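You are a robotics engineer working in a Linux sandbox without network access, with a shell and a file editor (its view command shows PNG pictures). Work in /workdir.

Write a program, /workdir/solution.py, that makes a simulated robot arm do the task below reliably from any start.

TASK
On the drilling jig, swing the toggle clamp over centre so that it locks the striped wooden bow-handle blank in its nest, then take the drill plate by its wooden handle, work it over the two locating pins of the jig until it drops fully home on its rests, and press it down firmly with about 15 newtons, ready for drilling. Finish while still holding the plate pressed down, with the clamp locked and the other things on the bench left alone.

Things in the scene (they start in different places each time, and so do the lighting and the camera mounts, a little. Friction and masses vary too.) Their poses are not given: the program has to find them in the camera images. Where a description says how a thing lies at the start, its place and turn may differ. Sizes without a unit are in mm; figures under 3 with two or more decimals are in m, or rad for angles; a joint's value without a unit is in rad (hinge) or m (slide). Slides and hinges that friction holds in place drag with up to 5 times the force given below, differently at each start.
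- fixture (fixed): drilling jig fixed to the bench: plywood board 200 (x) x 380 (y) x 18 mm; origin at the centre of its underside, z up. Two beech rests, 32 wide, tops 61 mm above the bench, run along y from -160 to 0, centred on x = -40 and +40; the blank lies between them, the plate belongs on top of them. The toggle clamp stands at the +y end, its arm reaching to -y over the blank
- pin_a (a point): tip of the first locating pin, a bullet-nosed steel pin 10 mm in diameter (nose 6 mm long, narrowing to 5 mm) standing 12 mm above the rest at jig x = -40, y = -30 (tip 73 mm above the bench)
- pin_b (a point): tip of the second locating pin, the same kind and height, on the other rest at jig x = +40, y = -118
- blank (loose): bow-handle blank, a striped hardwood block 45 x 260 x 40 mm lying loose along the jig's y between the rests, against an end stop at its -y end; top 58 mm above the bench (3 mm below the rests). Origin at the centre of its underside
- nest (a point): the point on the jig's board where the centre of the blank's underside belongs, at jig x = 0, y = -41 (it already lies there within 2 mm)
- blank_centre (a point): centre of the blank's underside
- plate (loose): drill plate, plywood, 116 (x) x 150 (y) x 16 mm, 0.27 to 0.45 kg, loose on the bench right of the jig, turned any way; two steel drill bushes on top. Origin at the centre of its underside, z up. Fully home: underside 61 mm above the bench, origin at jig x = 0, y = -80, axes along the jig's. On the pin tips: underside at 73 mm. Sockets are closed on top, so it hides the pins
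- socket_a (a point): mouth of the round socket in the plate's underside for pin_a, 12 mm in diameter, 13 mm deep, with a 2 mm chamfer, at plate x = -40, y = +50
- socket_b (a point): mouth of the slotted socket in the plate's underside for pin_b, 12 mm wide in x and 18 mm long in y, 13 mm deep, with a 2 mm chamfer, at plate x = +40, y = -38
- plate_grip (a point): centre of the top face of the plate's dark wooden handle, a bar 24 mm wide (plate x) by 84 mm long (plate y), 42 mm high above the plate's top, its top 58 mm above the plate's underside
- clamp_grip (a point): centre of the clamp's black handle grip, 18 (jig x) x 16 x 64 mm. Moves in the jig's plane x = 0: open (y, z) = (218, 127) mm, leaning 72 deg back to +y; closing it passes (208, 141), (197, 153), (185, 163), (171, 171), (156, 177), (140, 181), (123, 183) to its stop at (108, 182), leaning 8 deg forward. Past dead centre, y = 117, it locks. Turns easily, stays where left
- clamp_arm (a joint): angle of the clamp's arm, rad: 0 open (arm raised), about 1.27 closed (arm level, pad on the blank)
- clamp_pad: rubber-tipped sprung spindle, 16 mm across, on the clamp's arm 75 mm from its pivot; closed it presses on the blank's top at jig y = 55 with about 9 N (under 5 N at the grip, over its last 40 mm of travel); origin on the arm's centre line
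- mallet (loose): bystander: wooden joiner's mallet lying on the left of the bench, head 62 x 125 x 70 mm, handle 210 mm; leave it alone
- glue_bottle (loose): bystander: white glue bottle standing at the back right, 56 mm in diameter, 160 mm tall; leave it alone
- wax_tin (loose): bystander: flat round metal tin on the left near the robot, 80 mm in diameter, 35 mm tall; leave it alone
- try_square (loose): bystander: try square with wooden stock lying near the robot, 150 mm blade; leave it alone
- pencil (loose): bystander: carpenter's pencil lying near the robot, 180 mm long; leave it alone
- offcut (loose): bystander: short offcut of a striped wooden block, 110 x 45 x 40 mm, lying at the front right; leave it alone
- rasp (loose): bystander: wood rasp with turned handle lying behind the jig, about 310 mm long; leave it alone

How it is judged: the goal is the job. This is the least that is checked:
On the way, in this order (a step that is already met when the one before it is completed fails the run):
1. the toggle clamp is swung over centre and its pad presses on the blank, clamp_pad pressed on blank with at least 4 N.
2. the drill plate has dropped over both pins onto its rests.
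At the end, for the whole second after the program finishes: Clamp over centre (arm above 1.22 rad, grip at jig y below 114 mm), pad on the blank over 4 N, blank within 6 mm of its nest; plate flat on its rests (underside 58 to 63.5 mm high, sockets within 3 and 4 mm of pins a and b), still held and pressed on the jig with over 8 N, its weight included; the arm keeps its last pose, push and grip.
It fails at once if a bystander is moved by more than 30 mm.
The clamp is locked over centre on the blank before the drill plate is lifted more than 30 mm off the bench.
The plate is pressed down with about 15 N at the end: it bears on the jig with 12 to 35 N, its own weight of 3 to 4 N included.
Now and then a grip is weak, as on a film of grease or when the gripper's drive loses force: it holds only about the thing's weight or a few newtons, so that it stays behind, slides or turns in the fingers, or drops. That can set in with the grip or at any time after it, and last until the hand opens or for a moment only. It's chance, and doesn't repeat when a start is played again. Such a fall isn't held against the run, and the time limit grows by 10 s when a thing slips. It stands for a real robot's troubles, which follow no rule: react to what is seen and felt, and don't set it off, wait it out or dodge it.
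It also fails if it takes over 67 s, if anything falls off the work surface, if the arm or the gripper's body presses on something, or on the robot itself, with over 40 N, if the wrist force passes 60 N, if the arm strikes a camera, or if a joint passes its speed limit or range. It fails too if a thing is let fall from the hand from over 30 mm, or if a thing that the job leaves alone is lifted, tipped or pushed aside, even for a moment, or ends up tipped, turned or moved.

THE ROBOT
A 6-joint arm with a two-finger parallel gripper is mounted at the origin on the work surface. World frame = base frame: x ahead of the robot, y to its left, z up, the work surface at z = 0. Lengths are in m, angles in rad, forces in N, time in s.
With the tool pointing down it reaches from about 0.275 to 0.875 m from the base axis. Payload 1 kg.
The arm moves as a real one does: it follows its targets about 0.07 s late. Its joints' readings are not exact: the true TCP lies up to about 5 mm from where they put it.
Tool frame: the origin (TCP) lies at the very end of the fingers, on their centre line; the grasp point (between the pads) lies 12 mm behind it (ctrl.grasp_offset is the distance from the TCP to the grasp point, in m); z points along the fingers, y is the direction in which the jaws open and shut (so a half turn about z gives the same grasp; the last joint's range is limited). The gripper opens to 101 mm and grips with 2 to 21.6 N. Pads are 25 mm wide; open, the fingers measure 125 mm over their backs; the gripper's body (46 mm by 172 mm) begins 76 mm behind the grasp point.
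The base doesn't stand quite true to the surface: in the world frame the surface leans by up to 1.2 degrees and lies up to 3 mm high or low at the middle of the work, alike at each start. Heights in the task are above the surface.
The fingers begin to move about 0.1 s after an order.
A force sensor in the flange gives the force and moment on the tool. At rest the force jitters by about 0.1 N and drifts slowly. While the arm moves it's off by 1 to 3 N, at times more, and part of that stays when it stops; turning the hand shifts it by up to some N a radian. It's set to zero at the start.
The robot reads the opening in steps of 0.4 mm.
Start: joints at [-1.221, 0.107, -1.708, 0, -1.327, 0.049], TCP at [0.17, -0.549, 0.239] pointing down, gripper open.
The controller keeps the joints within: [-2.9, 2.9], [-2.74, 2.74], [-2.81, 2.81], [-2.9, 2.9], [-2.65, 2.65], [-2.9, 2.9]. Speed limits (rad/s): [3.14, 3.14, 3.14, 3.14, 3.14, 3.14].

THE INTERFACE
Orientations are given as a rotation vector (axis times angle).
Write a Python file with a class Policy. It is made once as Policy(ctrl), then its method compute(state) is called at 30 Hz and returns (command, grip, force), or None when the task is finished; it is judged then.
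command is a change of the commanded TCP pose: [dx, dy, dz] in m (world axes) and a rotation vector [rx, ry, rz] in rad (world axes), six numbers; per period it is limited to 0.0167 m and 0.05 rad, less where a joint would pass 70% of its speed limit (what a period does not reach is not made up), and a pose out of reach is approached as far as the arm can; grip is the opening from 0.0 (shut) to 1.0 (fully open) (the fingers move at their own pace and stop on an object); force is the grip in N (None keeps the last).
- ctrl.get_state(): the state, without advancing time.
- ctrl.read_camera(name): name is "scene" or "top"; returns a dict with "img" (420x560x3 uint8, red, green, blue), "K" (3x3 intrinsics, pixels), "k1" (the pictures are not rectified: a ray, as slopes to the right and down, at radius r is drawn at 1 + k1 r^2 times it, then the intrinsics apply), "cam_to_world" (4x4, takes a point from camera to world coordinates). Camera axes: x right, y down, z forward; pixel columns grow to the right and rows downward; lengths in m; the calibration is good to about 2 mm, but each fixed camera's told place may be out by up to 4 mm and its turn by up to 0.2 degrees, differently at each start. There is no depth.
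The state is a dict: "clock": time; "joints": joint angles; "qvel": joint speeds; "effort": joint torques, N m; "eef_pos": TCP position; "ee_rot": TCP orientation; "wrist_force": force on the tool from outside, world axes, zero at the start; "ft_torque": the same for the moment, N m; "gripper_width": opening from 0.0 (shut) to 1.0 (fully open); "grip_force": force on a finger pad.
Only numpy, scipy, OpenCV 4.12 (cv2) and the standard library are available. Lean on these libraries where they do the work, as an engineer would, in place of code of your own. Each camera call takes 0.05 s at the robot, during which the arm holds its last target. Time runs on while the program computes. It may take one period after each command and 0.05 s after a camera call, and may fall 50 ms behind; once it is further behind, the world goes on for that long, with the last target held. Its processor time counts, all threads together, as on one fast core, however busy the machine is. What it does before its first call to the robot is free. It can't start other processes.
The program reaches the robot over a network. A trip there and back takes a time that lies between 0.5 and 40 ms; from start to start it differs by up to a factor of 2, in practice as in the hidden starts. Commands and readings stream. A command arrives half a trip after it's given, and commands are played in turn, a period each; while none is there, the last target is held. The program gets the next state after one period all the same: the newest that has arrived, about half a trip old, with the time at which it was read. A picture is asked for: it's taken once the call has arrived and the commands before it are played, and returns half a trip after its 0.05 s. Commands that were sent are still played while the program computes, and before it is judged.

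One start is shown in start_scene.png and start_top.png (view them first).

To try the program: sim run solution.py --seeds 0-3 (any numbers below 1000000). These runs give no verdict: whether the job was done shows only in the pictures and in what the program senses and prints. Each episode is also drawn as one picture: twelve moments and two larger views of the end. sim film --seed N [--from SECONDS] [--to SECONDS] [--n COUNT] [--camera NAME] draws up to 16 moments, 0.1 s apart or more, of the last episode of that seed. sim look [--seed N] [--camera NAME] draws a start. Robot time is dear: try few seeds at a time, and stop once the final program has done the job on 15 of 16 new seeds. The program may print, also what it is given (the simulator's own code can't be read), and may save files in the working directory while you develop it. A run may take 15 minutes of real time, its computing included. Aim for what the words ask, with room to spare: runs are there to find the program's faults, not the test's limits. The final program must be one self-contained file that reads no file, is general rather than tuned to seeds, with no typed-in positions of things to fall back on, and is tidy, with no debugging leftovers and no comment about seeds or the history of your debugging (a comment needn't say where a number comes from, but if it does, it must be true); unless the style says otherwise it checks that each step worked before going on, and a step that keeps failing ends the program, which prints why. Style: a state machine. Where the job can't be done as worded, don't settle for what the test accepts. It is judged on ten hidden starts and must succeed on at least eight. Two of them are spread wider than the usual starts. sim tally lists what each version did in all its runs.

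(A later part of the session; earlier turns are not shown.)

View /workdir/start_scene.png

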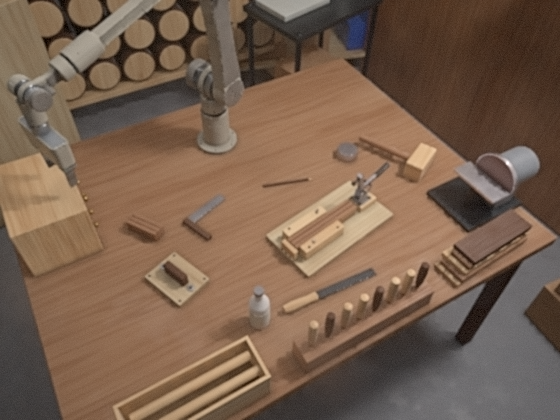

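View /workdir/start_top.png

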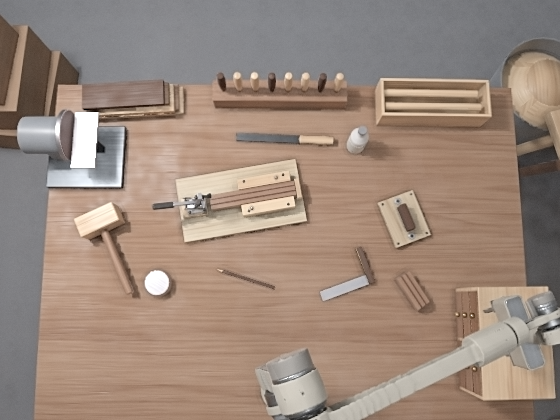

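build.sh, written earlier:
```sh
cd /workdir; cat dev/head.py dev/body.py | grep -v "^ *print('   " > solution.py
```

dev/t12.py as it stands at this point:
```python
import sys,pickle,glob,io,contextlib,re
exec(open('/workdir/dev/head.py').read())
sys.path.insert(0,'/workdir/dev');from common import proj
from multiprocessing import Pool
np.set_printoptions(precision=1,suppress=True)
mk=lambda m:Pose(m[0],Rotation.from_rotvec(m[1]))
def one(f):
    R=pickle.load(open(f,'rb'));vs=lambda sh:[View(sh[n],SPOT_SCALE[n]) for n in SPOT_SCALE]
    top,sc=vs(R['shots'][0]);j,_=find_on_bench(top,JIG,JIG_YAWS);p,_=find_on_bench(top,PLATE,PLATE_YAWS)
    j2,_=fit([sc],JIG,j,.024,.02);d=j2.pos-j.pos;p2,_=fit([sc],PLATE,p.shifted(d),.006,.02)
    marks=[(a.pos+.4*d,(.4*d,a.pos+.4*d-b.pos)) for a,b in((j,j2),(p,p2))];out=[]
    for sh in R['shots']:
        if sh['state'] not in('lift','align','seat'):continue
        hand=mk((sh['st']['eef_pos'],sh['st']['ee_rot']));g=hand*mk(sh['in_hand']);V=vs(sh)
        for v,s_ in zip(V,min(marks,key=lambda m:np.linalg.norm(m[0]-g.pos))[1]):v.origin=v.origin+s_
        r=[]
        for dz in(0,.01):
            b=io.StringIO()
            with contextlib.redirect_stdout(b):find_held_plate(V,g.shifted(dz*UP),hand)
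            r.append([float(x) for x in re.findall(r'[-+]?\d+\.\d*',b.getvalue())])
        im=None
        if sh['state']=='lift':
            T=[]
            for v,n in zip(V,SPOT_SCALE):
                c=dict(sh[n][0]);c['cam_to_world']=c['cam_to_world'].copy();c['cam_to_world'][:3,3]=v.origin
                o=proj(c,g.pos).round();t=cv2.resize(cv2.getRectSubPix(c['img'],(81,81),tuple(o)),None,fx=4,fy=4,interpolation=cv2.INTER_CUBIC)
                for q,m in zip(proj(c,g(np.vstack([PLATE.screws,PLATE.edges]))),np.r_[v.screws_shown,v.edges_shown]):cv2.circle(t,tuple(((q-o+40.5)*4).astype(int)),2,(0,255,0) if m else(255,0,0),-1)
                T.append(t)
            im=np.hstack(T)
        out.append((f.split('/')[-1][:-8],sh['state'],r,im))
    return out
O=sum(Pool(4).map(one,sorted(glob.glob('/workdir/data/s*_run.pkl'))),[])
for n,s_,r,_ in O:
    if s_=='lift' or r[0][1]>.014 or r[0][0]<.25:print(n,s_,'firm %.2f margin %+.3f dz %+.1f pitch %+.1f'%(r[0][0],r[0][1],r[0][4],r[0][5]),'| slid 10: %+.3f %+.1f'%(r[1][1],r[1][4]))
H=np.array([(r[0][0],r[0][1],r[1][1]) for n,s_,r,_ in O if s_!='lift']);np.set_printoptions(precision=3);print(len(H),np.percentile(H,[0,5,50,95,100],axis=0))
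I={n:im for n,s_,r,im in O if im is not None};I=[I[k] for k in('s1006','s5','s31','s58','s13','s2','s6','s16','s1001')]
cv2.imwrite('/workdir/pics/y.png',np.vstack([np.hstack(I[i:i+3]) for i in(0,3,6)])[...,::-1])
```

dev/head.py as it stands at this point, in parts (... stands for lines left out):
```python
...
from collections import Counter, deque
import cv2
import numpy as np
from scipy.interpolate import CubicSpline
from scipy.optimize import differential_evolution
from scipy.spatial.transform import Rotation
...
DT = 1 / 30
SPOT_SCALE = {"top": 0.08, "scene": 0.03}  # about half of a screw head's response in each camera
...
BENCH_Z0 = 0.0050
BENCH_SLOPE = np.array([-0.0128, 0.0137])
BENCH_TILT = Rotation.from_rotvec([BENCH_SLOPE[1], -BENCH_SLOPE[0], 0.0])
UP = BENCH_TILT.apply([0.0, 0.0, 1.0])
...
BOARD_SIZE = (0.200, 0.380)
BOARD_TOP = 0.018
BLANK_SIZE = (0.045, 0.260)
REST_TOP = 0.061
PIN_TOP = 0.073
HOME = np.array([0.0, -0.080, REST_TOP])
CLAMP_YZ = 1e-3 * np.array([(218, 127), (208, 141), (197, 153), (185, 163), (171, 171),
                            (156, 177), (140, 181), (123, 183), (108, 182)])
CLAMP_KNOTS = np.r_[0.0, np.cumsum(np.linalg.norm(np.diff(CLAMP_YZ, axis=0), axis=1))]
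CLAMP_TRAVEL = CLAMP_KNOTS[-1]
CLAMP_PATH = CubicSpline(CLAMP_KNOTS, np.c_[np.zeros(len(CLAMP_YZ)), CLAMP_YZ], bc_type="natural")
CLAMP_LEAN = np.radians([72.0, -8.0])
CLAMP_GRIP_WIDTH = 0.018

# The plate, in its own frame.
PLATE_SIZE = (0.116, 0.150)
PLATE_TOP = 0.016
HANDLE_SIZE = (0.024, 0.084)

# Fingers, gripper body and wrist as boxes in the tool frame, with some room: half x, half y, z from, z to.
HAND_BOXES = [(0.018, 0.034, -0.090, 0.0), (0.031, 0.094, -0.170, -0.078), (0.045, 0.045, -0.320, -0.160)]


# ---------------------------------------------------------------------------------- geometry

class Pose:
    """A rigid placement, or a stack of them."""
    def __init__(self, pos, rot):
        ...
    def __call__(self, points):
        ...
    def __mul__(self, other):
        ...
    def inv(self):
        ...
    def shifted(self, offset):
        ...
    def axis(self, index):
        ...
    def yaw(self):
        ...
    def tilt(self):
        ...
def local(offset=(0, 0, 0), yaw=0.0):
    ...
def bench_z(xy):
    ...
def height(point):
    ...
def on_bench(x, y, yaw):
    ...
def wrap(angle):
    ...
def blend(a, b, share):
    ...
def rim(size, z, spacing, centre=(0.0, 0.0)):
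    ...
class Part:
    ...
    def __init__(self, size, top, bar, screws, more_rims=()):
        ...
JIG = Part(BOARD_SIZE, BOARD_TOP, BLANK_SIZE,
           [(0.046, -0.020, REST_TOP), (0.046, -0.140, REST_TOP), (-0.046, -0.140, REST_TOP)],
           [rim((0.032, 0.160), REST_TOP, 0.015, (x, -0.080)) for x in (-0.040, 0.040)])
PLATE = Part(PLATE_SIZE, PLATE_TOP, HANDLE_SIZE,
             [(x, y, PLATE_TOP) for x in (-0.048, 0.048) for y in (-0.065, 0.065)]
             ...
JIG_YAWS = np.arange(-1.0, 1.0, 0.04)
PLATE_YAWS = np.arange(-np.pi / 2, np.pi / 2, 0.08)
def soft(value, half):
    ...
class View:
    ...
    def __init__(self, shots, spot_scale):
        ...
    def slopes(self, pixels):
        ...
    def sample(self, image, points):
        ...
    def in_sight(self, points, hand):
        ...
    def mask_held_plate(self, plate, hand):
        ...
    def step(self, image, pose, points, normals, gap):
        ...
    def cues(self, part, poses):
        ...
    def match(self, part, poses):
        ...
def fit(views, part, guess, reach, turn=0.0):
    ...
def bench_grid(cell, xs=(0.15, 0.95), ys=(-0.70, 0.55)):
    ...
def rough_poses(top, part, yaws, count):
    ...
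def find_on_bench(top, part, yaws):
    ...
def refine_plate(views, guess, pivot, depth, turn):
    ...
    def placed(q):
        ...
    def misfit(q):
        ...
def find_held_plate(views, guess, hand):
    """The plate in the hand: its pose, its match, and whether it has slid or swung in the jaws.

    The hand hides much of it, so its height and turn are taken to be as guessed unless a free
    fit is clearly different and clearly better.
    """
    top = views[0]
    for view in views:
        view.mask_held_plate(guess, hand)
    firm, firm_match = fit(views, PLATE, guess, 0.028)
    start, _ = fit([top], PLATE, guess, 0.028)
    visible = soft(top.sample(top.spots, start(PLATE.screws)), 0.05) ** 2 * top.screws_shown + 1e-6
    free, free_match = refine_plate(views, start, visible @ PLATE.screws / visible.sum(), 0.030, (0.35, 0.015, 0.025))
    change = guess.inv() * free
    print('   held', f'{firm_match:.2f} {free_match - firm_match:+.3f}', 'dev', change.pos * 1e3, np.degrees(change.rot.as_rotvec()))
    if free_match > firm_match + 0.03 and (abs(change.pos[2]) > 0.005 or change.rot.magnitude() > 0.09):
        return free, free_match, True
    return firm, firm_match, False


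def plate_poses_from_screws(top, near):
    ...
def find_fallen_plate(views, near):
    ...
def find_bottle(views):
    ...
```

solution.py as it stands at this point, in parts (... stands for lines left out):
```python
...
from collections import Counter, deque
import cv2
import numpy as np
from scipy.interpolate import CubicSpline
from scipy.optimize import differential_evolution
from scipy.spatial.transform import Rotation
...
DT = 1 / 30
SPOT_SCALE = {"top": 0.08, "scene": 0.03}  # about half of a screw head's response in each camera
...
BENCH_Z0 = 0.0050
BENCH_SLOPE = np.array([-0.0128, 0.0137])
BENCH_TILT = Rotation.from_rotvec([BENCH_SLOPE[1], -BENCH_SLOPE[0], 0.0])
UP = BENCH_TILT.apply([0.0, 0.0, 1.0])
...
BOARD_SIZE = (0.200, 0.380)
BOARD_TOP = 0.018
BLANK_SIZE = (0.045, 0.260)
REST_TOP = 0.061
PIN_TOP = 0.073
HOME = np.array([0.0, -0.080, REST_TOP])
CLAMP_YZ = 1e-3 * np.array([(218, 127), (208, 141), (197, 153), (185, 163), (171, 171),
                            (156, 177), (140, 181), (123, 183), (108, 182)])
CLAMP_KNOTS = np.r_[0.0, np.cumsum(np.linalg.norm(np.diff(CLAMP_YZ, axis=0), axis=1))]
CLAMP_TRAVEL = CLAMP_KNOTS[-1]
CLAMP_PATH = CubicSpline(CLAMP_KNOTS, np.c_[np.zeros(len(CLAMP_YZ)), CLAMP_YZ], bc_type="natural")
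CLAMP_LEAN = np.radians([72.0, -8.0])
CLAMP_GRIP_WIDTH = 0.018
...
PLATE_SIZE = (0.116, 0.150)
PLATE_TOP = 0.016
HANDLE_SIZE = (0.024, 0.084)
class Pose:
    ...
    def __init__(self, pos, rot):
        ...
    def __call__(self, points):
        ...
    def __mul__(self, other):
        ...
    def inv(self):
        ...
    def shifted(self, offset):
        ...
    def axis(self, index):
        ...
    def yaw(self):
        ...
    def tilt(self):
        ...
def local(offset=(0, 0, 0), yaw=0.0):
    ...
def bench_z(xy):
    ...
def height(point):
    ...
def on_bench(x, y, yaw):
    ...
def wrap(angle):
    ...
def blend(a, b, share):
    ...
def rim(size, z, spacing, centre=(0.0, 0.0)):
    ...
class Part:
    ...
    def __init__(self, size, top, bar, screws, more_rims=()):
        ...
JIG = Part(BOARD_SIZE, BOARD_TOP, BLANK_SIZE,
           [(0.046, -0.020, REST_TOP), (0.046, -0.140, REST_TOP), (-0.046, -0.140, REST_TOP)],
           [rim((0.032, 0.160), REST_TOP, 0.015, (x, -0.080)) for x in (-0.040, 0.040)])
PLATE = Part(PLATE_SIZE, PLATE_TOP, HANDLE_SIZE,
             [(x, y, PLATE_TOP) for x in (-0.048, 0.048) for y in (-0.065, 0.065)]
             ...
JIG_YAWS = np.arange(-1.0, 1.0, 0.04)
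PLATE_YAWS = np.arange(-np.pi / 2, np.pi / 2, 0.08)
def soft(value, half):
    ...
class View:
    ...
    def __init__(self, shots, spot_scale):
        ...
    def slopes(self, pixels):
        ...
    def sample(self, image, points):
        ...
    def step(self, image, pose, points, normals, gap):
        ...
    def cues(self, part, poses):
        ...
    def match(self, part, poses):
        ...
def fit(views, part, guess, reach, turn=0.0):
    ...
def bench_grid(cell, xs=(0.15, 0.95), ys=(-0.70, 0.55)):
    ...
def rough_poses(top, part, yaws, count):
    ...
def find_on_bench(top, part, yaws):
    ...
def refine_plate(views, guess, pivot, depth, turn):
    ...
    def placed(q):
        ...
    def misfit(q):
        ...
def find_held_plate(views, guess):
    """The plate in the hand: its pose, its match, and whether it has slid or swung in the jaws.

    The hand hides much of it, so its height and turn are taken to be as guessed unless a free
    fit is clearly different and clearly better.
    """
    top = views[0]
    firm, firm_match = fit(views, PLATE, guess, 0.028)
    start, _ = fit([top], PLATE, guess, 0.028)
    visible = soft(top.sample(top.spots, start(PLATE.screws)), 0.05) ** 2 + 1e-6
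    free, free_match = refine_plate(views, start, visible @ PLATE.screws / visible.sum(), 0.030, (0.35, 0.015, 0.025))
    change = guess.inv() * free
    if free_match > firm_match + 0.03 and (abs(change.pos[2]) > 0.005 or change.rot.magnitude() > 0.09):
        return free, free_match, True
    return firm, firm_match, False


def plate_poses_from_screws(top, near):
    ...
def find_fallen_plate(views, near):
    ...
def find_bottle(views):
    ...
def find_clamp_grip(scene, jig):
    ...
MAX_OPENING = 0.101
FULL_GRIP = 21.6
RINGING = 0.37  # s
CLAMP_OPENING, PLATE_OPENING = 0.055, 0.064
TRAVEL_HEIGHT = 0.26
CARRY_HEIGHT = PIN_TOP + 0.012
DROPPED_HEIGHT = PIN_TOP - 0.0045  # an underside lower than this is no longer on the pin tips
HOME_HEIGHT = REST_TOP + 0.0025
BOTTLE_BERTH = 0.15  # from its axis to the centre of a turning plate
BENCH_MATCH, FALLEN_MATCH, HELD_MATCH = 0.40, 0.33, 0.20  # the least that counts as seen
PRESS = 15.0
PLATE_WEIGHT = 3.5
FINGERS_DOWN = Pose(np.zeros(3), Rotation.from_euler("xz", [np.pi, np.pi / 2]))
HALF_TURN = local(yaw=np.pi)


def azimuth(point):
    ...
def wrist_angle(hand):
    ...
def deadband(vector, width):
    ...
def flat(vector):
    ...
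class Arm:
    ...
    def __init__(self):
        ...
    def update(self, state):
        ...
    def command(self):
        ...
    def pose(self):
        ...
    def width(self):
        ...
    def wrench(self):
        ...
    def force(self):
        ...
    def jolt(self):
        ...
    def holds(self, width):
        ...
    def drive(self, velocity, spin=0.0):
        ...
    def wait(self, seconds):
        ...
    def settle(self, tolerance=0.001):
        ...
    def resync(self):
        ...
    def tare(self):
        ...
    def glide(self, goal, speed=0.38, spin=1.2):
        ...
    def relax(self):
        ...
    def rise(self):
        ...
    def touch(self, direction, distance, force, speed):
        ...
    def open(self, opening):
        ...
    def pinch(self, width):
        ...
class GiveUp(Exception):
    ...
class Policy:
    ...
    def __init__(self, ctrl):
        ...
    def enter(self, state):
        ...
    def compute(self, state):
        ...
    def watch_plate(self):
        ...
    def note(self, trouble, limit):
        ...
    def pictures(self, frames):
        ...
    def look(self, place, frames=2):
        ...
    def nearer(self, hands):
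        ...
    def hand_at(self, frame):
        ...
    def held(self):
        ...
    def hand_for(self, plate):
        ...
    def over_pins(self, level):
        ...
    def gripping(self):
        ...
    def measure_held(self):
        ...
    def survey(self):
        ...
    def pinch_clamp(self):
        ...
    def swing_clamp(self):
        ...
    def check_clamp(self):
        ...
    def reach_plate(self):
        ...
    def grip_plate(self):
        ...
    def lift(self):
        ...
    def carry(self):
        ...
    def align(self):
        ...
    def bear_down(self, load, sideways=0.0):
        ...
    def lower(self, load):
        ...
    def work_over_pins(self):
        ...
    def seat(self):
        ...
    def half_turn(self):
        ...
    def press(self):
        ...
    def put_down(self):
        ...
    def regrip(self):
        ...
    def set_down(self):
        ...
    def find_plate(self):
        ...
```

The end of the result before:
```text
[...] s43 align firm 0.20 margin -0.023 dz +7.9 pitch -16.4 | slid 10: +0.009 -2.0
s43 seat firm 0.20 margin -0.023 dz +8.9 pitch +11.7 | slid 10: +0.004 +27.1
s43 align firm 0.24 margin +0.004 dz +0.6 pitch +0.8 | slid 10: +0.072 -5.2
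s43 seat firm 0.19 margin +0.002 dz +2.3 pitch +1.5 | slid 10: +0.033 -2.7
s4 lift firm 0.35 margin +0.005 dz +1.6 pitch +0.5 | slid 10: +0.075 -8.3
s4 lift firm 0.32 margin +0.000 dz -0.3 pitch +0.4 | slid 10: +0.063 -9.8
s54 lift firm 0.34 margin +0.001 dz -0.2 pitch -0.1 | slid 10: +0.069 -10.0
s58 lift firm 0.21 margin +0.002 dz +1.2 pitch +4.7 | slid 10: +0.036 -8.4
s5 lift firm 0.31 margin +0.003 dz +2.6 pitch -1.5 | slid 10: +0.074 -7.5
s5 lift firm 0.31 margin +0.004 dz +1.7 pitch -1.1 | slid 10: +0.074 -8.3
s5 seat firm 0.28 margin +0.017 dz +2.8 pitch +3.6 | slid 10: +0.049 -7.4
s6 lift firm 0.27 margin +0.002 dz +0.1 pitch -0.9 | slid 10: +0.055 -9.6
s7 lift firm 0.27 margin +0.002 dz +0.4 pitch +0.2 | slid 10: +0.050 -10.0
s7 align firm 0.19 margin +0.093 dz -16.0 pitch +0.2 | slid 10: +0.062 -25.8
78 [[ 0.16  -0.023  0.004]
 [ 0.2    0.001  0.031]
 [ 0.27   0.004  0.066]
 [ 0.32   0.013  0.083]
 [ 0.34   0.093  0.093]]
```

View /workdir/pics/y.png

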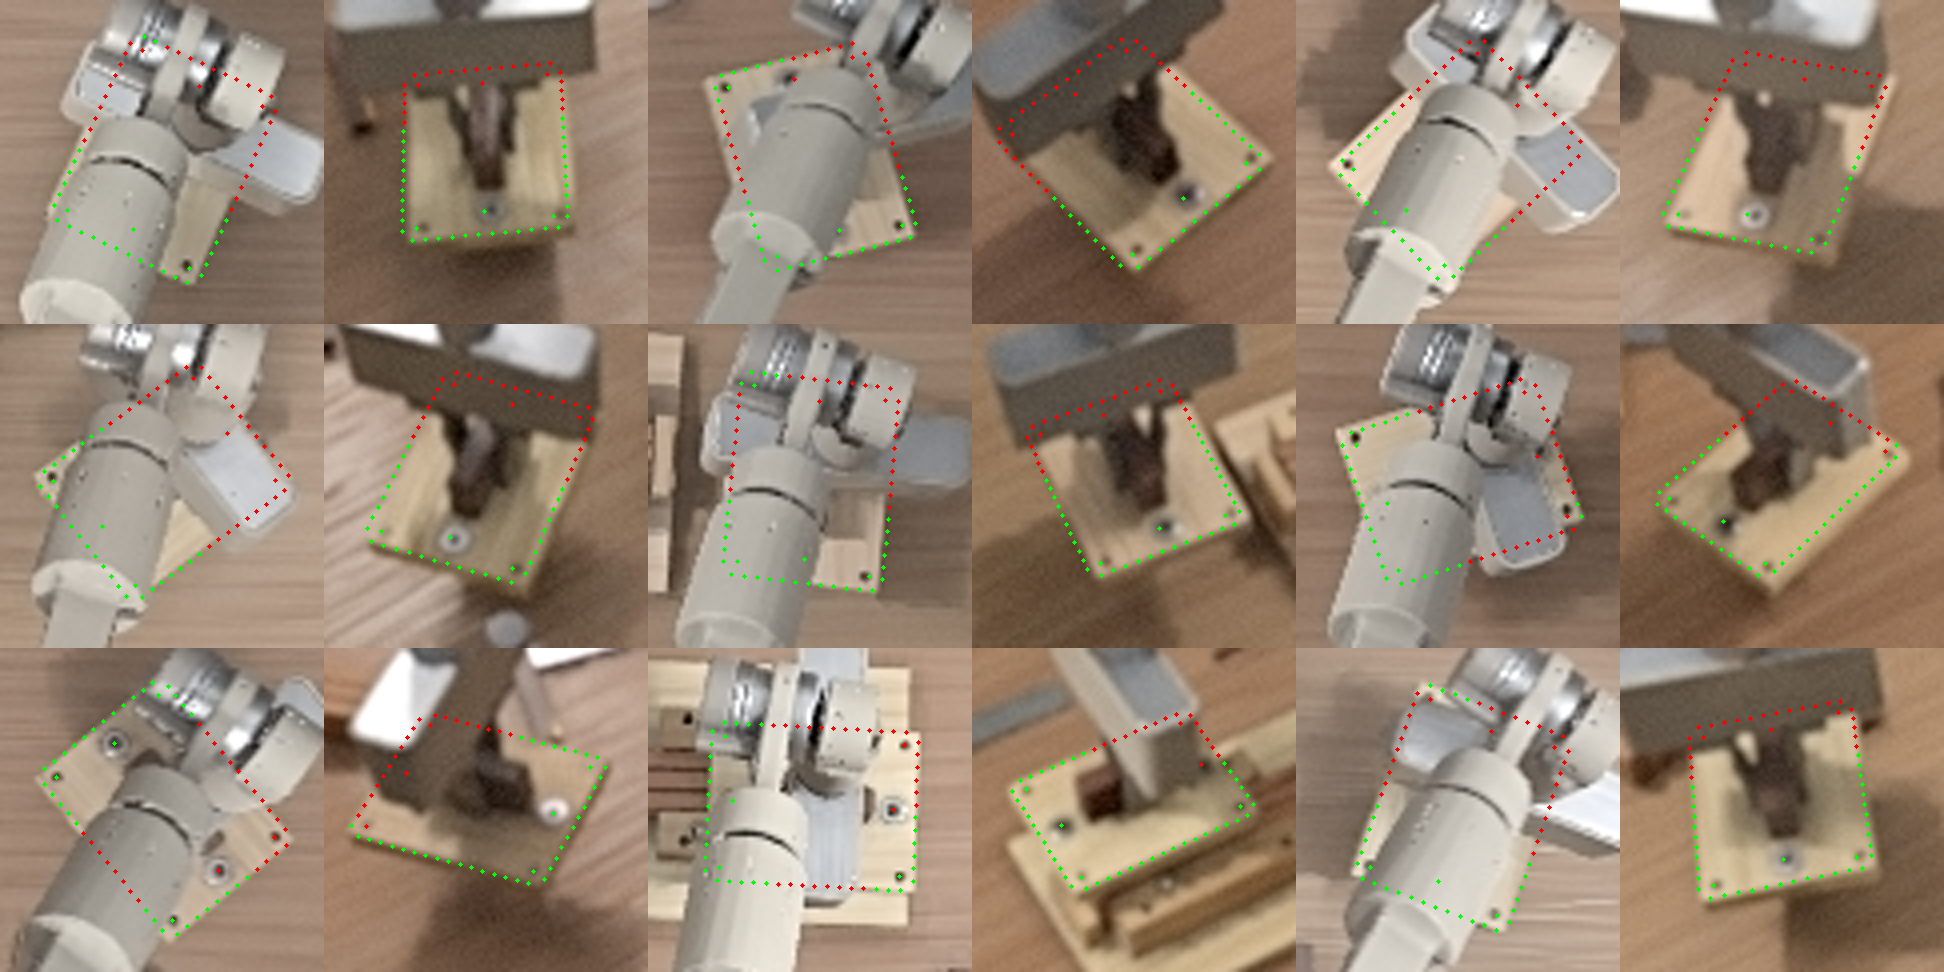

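```bash
cd /workdir; python3 - <<'E'
s=open('dev/head.py').read()
s=s.replace("# Fingers, gripper body and wrist as boxes","# The fingers and the gripper's body as boxes").replace(", (0.031, 0.094, -0.170, -0.078), (0.045, 0.045, -0.320, -0.160)]",", (0.029, 0.092, -0.150, -0.078)]")
open('dev/head.py','w').write(s)
E
python3 dev/t12.py
```

View /workdir/pics/y.png

```text
s1001 lift firm 0.28 margin +0.000 dz +1.1 pitch +1.2 | slid 10: +0.035 -10.0
s1006 lift firm 0.27 margin +0.003 dz +1.2 pitch +1.9 | slid 10: +0.024 -4.9
s1006 lift firm 0.27 margin +0.008 dz +5.1 pitch +5.9 | slid 10: +0.022 -2.5
s1006 lift firm 0.26 margin +0.007 dz +5.2 pitch +6.2 | slid 10: +0.021 -6.5
s1006 lift firm 0.27 margin +0.007 dz +4.7 pitch +6.0 | slid 10: +0.028 -1.6
s10 lift firm 0.44 margin +0.003 dz -0.7 pitch +0.5 | slid 10: +0.104 -11.1
s110 lift firm 0.44 margin +0.003 dz -0.7 pitch +0.5 | slid 10: +0.104 -11.1
s13 lift firm 0.25 margin +0.004 dz +3.9 pitch +8.1 | slid 10: +0.033 -5.7
s15 lift firm 0.36 margin +0.001 dz -0.7 pitch -0.3 | slid 10: +0.076 -10.2
s15 lift firm 0.30 margin +0.002 dz +1.1 pitch +0.6 | slid 10: +0.082 -9.1
s16 lift firm 0.41 margin +0.002 dz -0.6 pitch -0.6 | slid 10: +0.065 -10.6
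s16 align firm 0.17 margin +0.124 dz -24.1 pitch -3.1 | slid 10: +0.119 -33.4
s16 lift firm 0.33 margin +0.002 dz -0.8 pitch -0.2 | slid 10: +0.068 -11.5
s18 lift firm 0.28 margin +0.001 dz +0.2 pitch +1.0 | slid 10: +0.092 -10.3
s1 lift firm 0.34 margin +0.004 dz +1.5 pitch -2.1 | slid 10: +0.094 -9.4
s21 lift firm 0.26 margin +0.011 dz -2.9 pitch -7.9 | slid 10: +0.046 -13.7
s21 lift firm 0.45 margin +0.004 dz +0.4 pitch +0.7 | slid 10: +0.099 -9.8
s22 lift firm 0.32 margin +0.002 dz -1.4 pitch -0.5 | slid 10: +0.069 -10.4
s2 lift firm 0.32 margin +0.001 dz +0.5 pitch -0.1 | slid 10: +0.088 -13.2
s31 lift firm 0.21 margin +0.001 dz +1.6 pitch +2.1 | slid 10: +0.030 -7.8
s3 lift firm 0.42 margin +0.004 dz +1.4 pitch -0.8 | slid 10: +0.115 -8.6
s3 lift firm 0.32 margin +0.002 dz -1.0 pitch -0.7 | slid 10: +0.108 -10.7
s43 lift firm 0.28 margin +0.105 dz -9.3 pitch -0.9 | slid 10: +0.136 -19.0
s43 lift firm 0.38 margin +0.005 dz +0.8 pitch -1.1 | slid 10: +0.108 -9.3
s43 align firm 0.24 margin +0.008 dz +3.5 pitch +4.1 | slid 10: +0.069 -5.4
s43 align firm 0.24 margin +0.005 dz -0.4 pitch +1.0 | slid 10: +0.069 -6.6
s43 seat firm 0.24 margin +0.003 dz +1.5 pitch +1.7 | slid 10: +0.061 -8.3
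s4 lift firm 0.40 margin +0.004 dz +1.0 pitch +0.7 | slid 10: +0.096 -8.7
s4 lift firm 0.36 margin +0.000 dz -0.4 pitch +0.0 | slid 10: +0.091 -10.4
s54 lift firm 0.39 margin +0.002 dz -0.3 pitch -0.2 | slid 10: +0.073 -10.8
s58 lift firm 0.23 margin +0.001 dz +1.0 pitch +3.0 | slid 10: +0.044 -9.7
s5 lift firm 0.35 margin +0.005 dz +2.8 pitch -2.6 | slid 10: +0.090 -7.9
s5 lift firm 0.34 margin +0.006 dz +2.2 pitch -2.2 | slid 10: +0.086 -8.1
s5 seat firm 0.34 margin +0.019 dz +2.5 pitch +3.9 | slid 10: +0.089 -7.4
s6 lift firm 0.32 margin +0.003 dz +0.1 pitch -1.0 | slid 10: +0.057 -9.3
s7 lift firm 0.31 margin +0.002 dz -0.0 pitch -0.0 | slid 10: +0.069 -10.6
s7 align firm 0.21 margin +0.092 dz -15.9 pitch -0.1 | slid 10: +0.058 -25.2
78 [[0.17  0.    0.053]
 [0.24  0.001 0.057]
 [0.3   0.004 0.079]
 [0.361 0.012 0.101]
 [0.4   0.124 0.119]]
```

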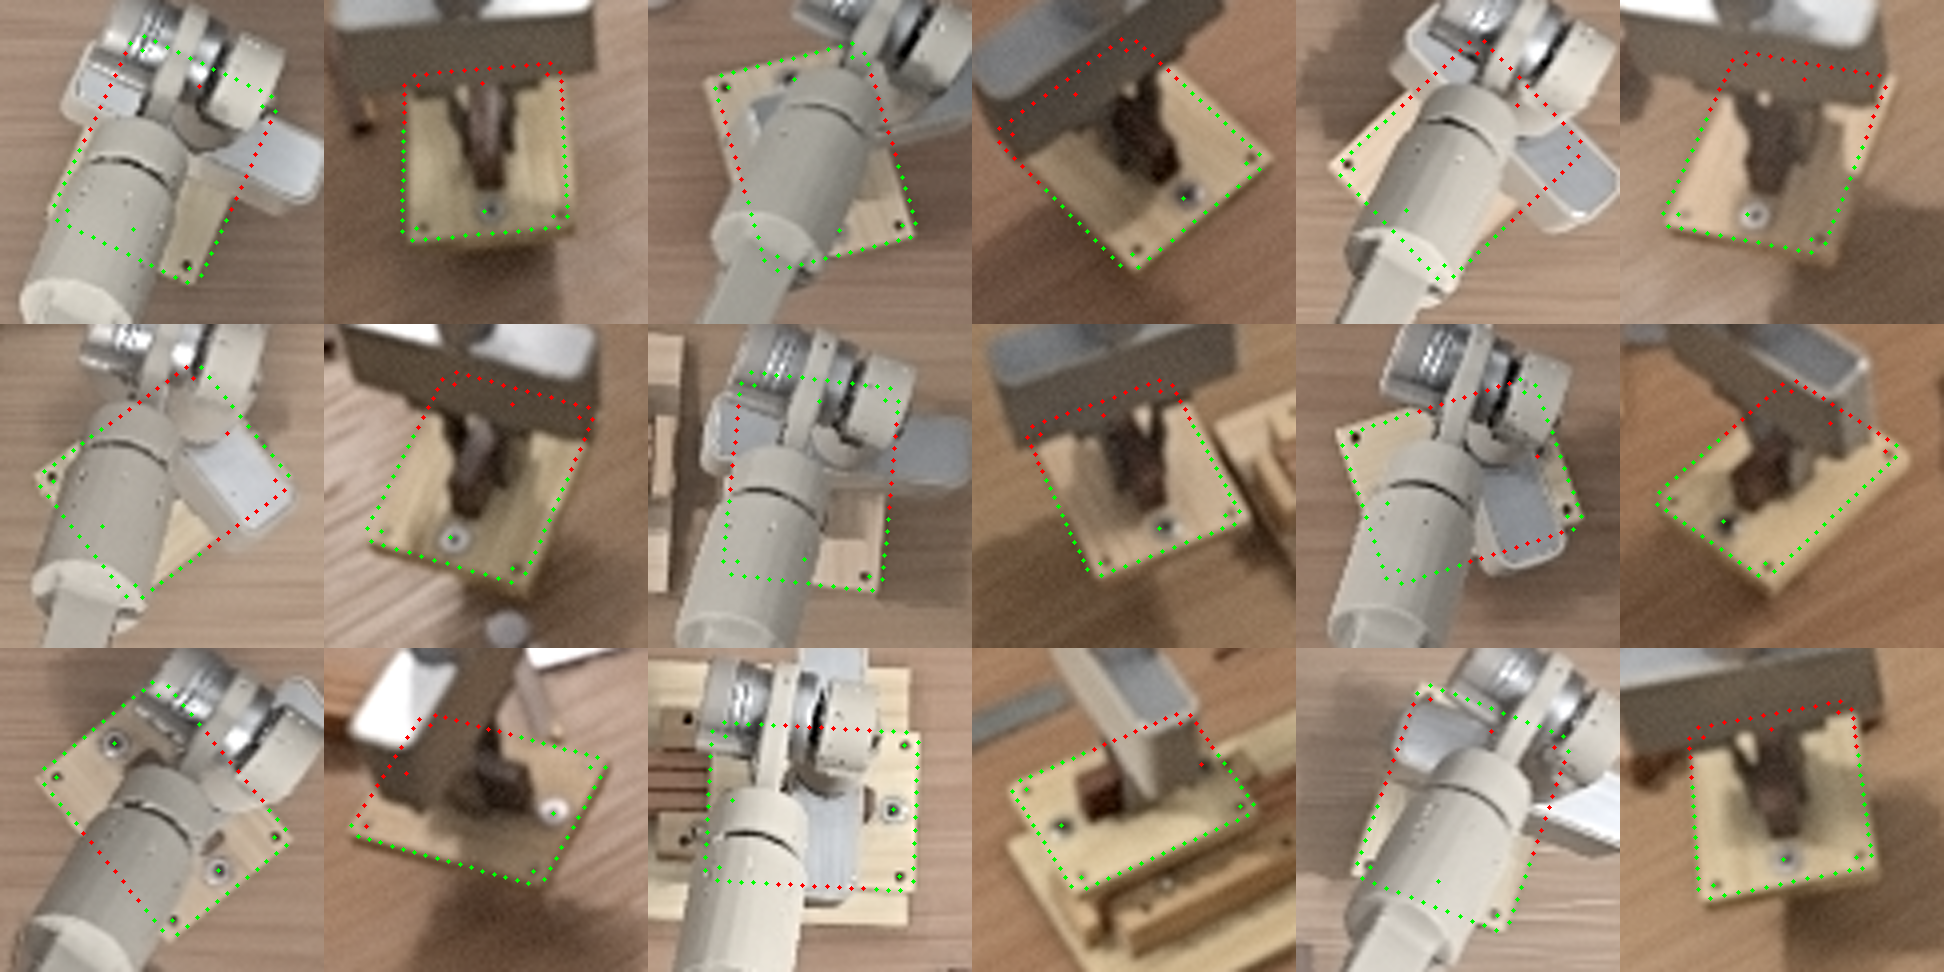

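```bash
cd /workdir; python3 - <<'E'
def rep(s,a,b):
    assert s.count(a)==1,(a,s.count(a)); return s.replace(a,b)
s=open('dev/head.py').read()
s=rep(s,"firm_match + 0.03 and","firm_match + 0.035 and")
s=rep(s,"    visible = soft(top.sample(top.spots, start(PLATE.screws)), 0.05) ** 2 * top.screws_shown + 1e-6","    visible = soft(top.sample(top.spots, start(PLATE.screws)), 0.05) ** 2 * top.screws_shown + 1e-6")
open('dev/head.py','w').write(s)
s=open('dev/body.py').read()
s=rep(s,"0.40, 0.33, 0.20","0.40, 0.33, 0.18")
open('dev/body.py','w').write(s)
E
bash dev/build.sh; awk 'length>120' solution.py; grep -n "print(" solution.py; md5sum solution.py; sim run solution.py --seeds 1006,2000-2007 | grep -v drawn
```

```text
569:            print(f"Giving up: {reason}.")
591:        print(f"{self.arm.state['clock']:.1f} s: {trouble}")
860:                    print(f"Done: clamp locked, plate at jig ({x * 1e3:.1f}, {y * 1e3:.1f}, {z * 1e3:.1f}) mm, "
2db3c9d506b5eaed70758ef6e5783ad2  solution.py
seed 1006: ran (36.72 s, 0.71 s of it while the program computed)
  peaks (forces smoothed over 0.04 s; joint_speed as a share of its limit): {'wrist_N': 15.49, 'joint_speed': 0.38}
  printed:
    25.4 s: the plate did not drop home
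    Done: clamp locked, plate at jig (1.6, -79.5, 60.8) mm, pressed down with 14.6 N.
seed 2000: ran (29.06 s, 0.54 s of it while the program computed)
  peaks (forces smoothed over 0.04 s; joint_speed as a share of its limit): {'wrist_N': 15.66, 'joint_speed': 0.27}
  printed:
    Done: clamp locked, plate at jig (0.7, -80.7, 60.8) mm, pressed down with 14.6 N.
seed 2001: ran (34.98 s, 0.72 s of it while the program computed)
  peaks (forces smoothed over 0.04 s; joint_speed as a share of its limit): {'wrist_N': 15.47, 'joint_speed': 0.38}
  printed:
    23.7 s: the plate did not drop home
    Done: clamp locked, plate at jig (1.6, -80.4, 60.8) mm, pressed down with 14.6 N.
seed 2002: ran (30.67 s, 0.49 s of it while the program computed)
  peaks (forces smoothed over 0.04 s; joint_speed as a share of its limit): {'wrist_N': 15.78, 'joint_speed': 0.32}
  printed:
    Done: clamp locked, plate at jig (0.9, -80.2, 60.7) mm, pressed down with 14.6 N.
seed 2003: ran (30.44 s, 0.59 s of it while the program computed)
  peaks (forces smoothed over 0.04 s; joint_speed as a share of its limit): {'wrist_N': 16.28, 'joint_speed': 0.33}
  printed:
    Done: clamp locked, plate at jig (1.8, -79.7, 60.7) mm, pressed down with 14.6 N.
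seed 2004: ran (31.08 s, 0.57 s of it while the program computed)
  peaks (forces smoothed over 0.04 s; joint_speed as a share of its limit): {'wrist_N': 15.71, 'joint_speed': 0.32}
  printed:
    Done: clamp locked, plate at jig (0.7, -80.3, 60.7) mm, pressed down with 14.6 N.
seed 2005: ran (35.98 s, 0.67 s of it while the program computed)
  peaks (forces smoothed over 0.04 s; joint_speed as a share of its limit): {'wrist_N': 15.36, 'joint_speed': 0.38}
  printed:
    24.5 s: the plate did not drop home
    Done: clamp locked, plate at jig (1.5, -80.9, 60.6) mm, pressed down with 14.6 N.
seed 2006: ran (36.38 s, 0.62 s of it while the program computed)
  peaks (forces smoothed over 0.04 s; joint_speed as a share of its limit): {'wrist_N': 15.48, 'joint_speed': 0.38}
  printed:
    25.1 s: the plate did not drop home
    Done: clamp locked, plate at jig (1.5, -80.5, 60.8) mm, pressed down with 14.6 N.
seed 2007: ran (30.41 s, 0.61 s of it while the program computed)
  peaks (forces smoothed over 0.04 s; joint_speed as a share of its limit): {'wrist_N': 16.03, 'joint_speed': 0.28}
  printed:
    Done: clamp locked, plate at jig (1.6, -80.6, 60.6) mm, pressed down with 14.6 N.
9 run
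```

```bash
cd /workdir; sim run solution.py --seeds 2008-2015 | grep -v drawn; python3 - <<'E'
import cv2,glob,numpy as np
T=[]
for s in range(2000,2016):
    im=cv2.imread(sorted(glob.glob(f'pics/film_*_{s}.png'))[-1]);a=im[755:1045,40:520];b=cv2.resize(im[0:225,0:300][60:190,40:260],(240,145));c=cv2.resize(im[675:1125,600:1200][120:380,80:520],(240,145),interpolation=cv2.INTER_AREA)
    t=np.hstack([a,np.vstack([b,c])]);cv2.putText(t,str(s),(5,20),0,.7,(0,255,255),2);T.append(t)
cv2.imwrite('pics/y.png',np.vstack([np.hstack(T[i:i+2]) for i in range(0,8,2)]));cv2.imwrite('pics/y2.png',np.vstack([np.hstack(T[i:i+2]) for i in range(8,16,2)]))
E
```

View /workdir/pics/y.png

View /workdir/pics/y2.png

```text
seed 2008: ran (36.65 s, 0.94 s of it while the program computed)
  peaks (forces smoothed over 0.04 s; joint_speed as a share of its limit): {'wrist_N': 15.97, 'joint_speed': 0.38}
  printed:
    25.5 s: the plate did not drop home
    Done: clamp locked, plate at jig (1.1, -78.6, 60.6) mm, pressed down with 14.6 N.
seed 2009: ran (37.24 s, 0.53 s of it while the program computed)
  peaks (forces smoothed over 0.04 s; joint_speed as a share of its limit): {'wrist_N': 16.18, 'joint_speed': 0.38}
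  printed:
    25.9 s: the plate did not drop home
    Done: clamp locked, plate at jig (1.3, -80.3, 60.7) mm, pressed down with 14.6 N.
seed 2010: ran (31.62 s, 0.64 s of it while the program computed)
  peaks (forces smoothed over 0.04 s; joint_speed as a share of its limit): {'wrist_N': 15.61, 'joint_speed': 0.31}
  printed:
    Done: clamp locked, plate at jig (0.7, -79.6, 60.7) mm, pressed down with 14.6 N.
seed 2011: ran (30.05 s, 0.58 s of it while the program computed)
  peaks (forces smoothed over 0.04 s; joint_speed as a share of its limit): {'wrist_N': 15.7, 'joint_speed': 0.28}
  printed:
    Done: clamp locked, plate at jig (2.0, -80.0, 60.7) mm, pressed down with 14.6 N.
seed 2012: ran (35.82 s, 0.82 s of it while the program computed)
  peaks (forces smoothed over 0.04 s; joint_speed as a share of its limit): {'wrist_N': 15.89, 'joint_speed': 0.38}
  printed:
    24.4 s: the plate did not drop home
    Done: clamp locked, plate at jig (1.0, -80.8, 60.7) mm, pressed down with 14.6 N.
seed 2013: ran (28.96 s, 0.48 s of it while the program computed)
  peaks (forces smoothed over 0.04 s; joint_speed as a share of its limit): {'wrist_N': 15.64, 'joint_speed': 0.25}
  printed:
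    Done: clamp locked, plate at jig (1.9, -81.3, 60.7) mm, pressed down with 14.6 N.
seed 2014: ran (30.77 s, 0.42 s of it while the program computed)
  peaks (forces smoothed over 0.04 s; joint_speed as a share of its limit): {'wrist_N': 15.26, 'joint_speed': 0.31}
  printed:
    Done: clamp locked, plate at jig (0.5, -80.1, 60.7) mm, pressed down with 14.6 N.
seed 2015: ran (30.58 s, 0.47 s of it while the program computed)
  peaks (forces smoothed over 0.04 s; joint_speed as a share of its limit): {'wrist_N': 16.01, 'joint_speed': 0.32}
  printed:
    Done: clamp locked, plate at jig (1.2, -80.4, 60.8) mm, pressed down with 14.6 N.
8 run
```

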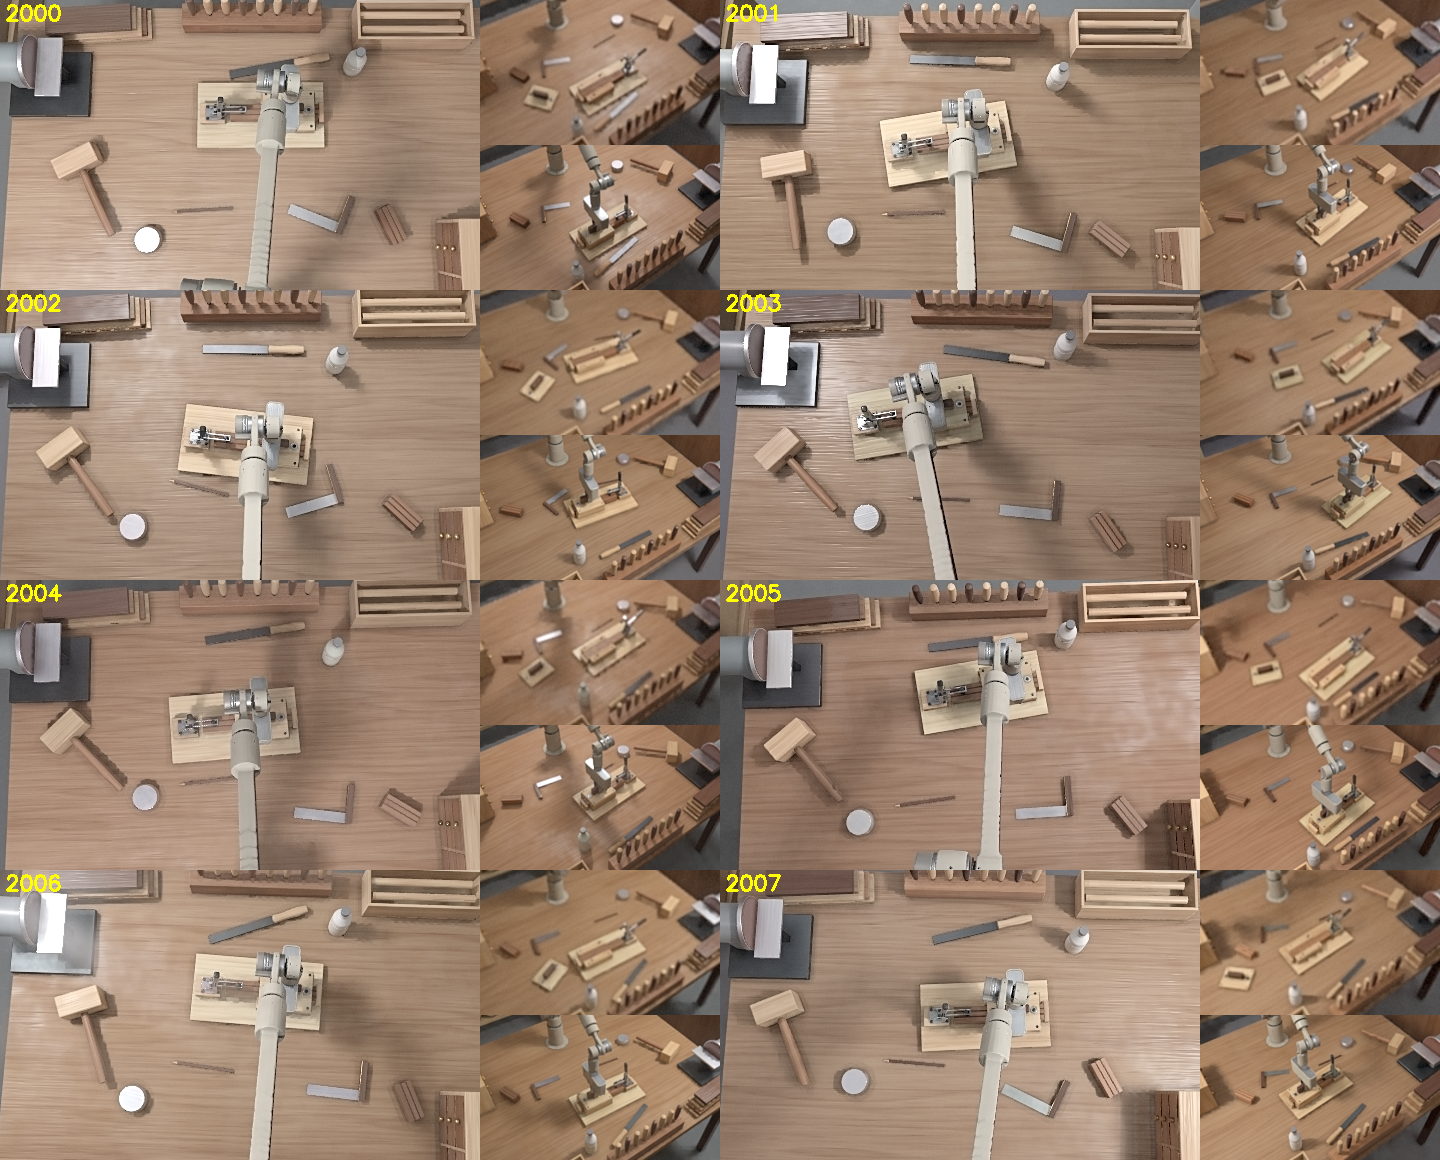

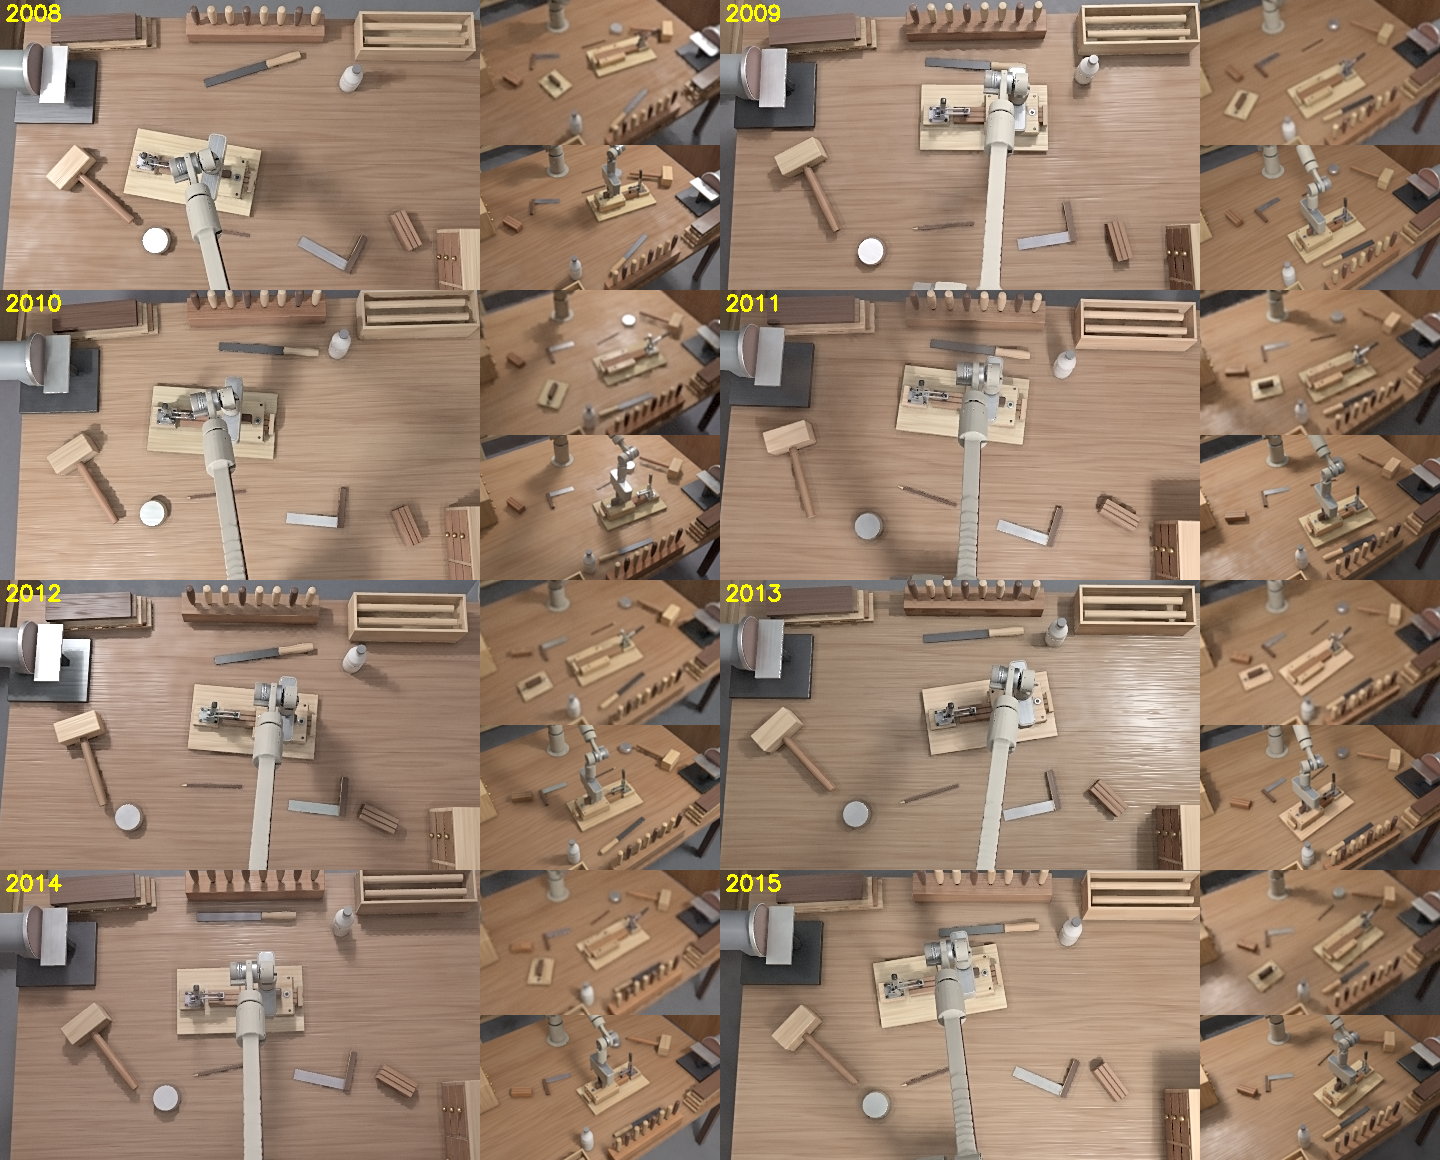

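```bash
cd /workdir; md5sum solution.py; sim tally | cut -c1-220 | tail -40
```

```text
2db3c9d506b5eaed70758ef6e5783ad2  solution.py
versions 1-8: 84 runs
version 9, dev/dbg16.py: 1 runs, on seeds 16; peak wrist force 31 N, highest fall 4 mm, largest shift of a thing to be left alone 0 mm
version 10, dev/dbg7.py: 1 runs, on seeds 7; peak wrist force 16 N, highest fall 3 mm, largest shift of a thing to be left alone 0 mm
version 11, dev/dbg15.py: 1 runs, on seeds 15; peak wrist force 16 N, highest fall 22 mm, largest shift of a thing to be left alone 0 mm
version 12, dev/dbg21.py: 1 runs, on seeds 21; peak wrist force 16 N, highest fall 12 mm, largest shift of a thing to be left alone 0 mm
version 13, dev/dbg21.py: 1 runs, on seeds 21; peak wrist force 16 N, highest fall 11 mm, largest shift of a thing to be left alone 0 mm
version 14, dev/dbg22.py: 1 runs, on seeds 22; peak wrist force 16 N, highest fall 0 mm, largest shift of a thing to be left alone 0 mm
version 15, dev/dbg4.py: 1 runs, on seeds 4; peak wrist force 15 N, highest fall 0 mm, largest shift of a thing to be left alone 0 mm
version 16, dev/dbg3.py: 1 runs, on seeds 3; peak wrist force 16 N, highest fall 10 mm, largest shift of a thing to be left alone 0 mm
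version 17, dev/dbg.py: 4 runs, on seeds 31,43,54,58; peak wrist force 16 N, highest fall 0 mm, largest shift of a thing to be left alone 0 mm
version 18, solution.py: 8 runs, on seeds 1000-1007; peak wrist force 16 N, highest fall 0 mm, largest shift of a thing to be left alone 0 mm
version 19, dev/dbg.py: 2 runs, on seeds 1001,1006; peak wrist force 16 N, highest fall 0 mm, largest shift of a thing to be left alone 0 mm
version 20, solution.py as it stands: 17 runs, on seeds 1006,2000-2015; peak wrist force 16 N, highest fall 0 mm, largest shift of a thing to be left alone 0 mm
```

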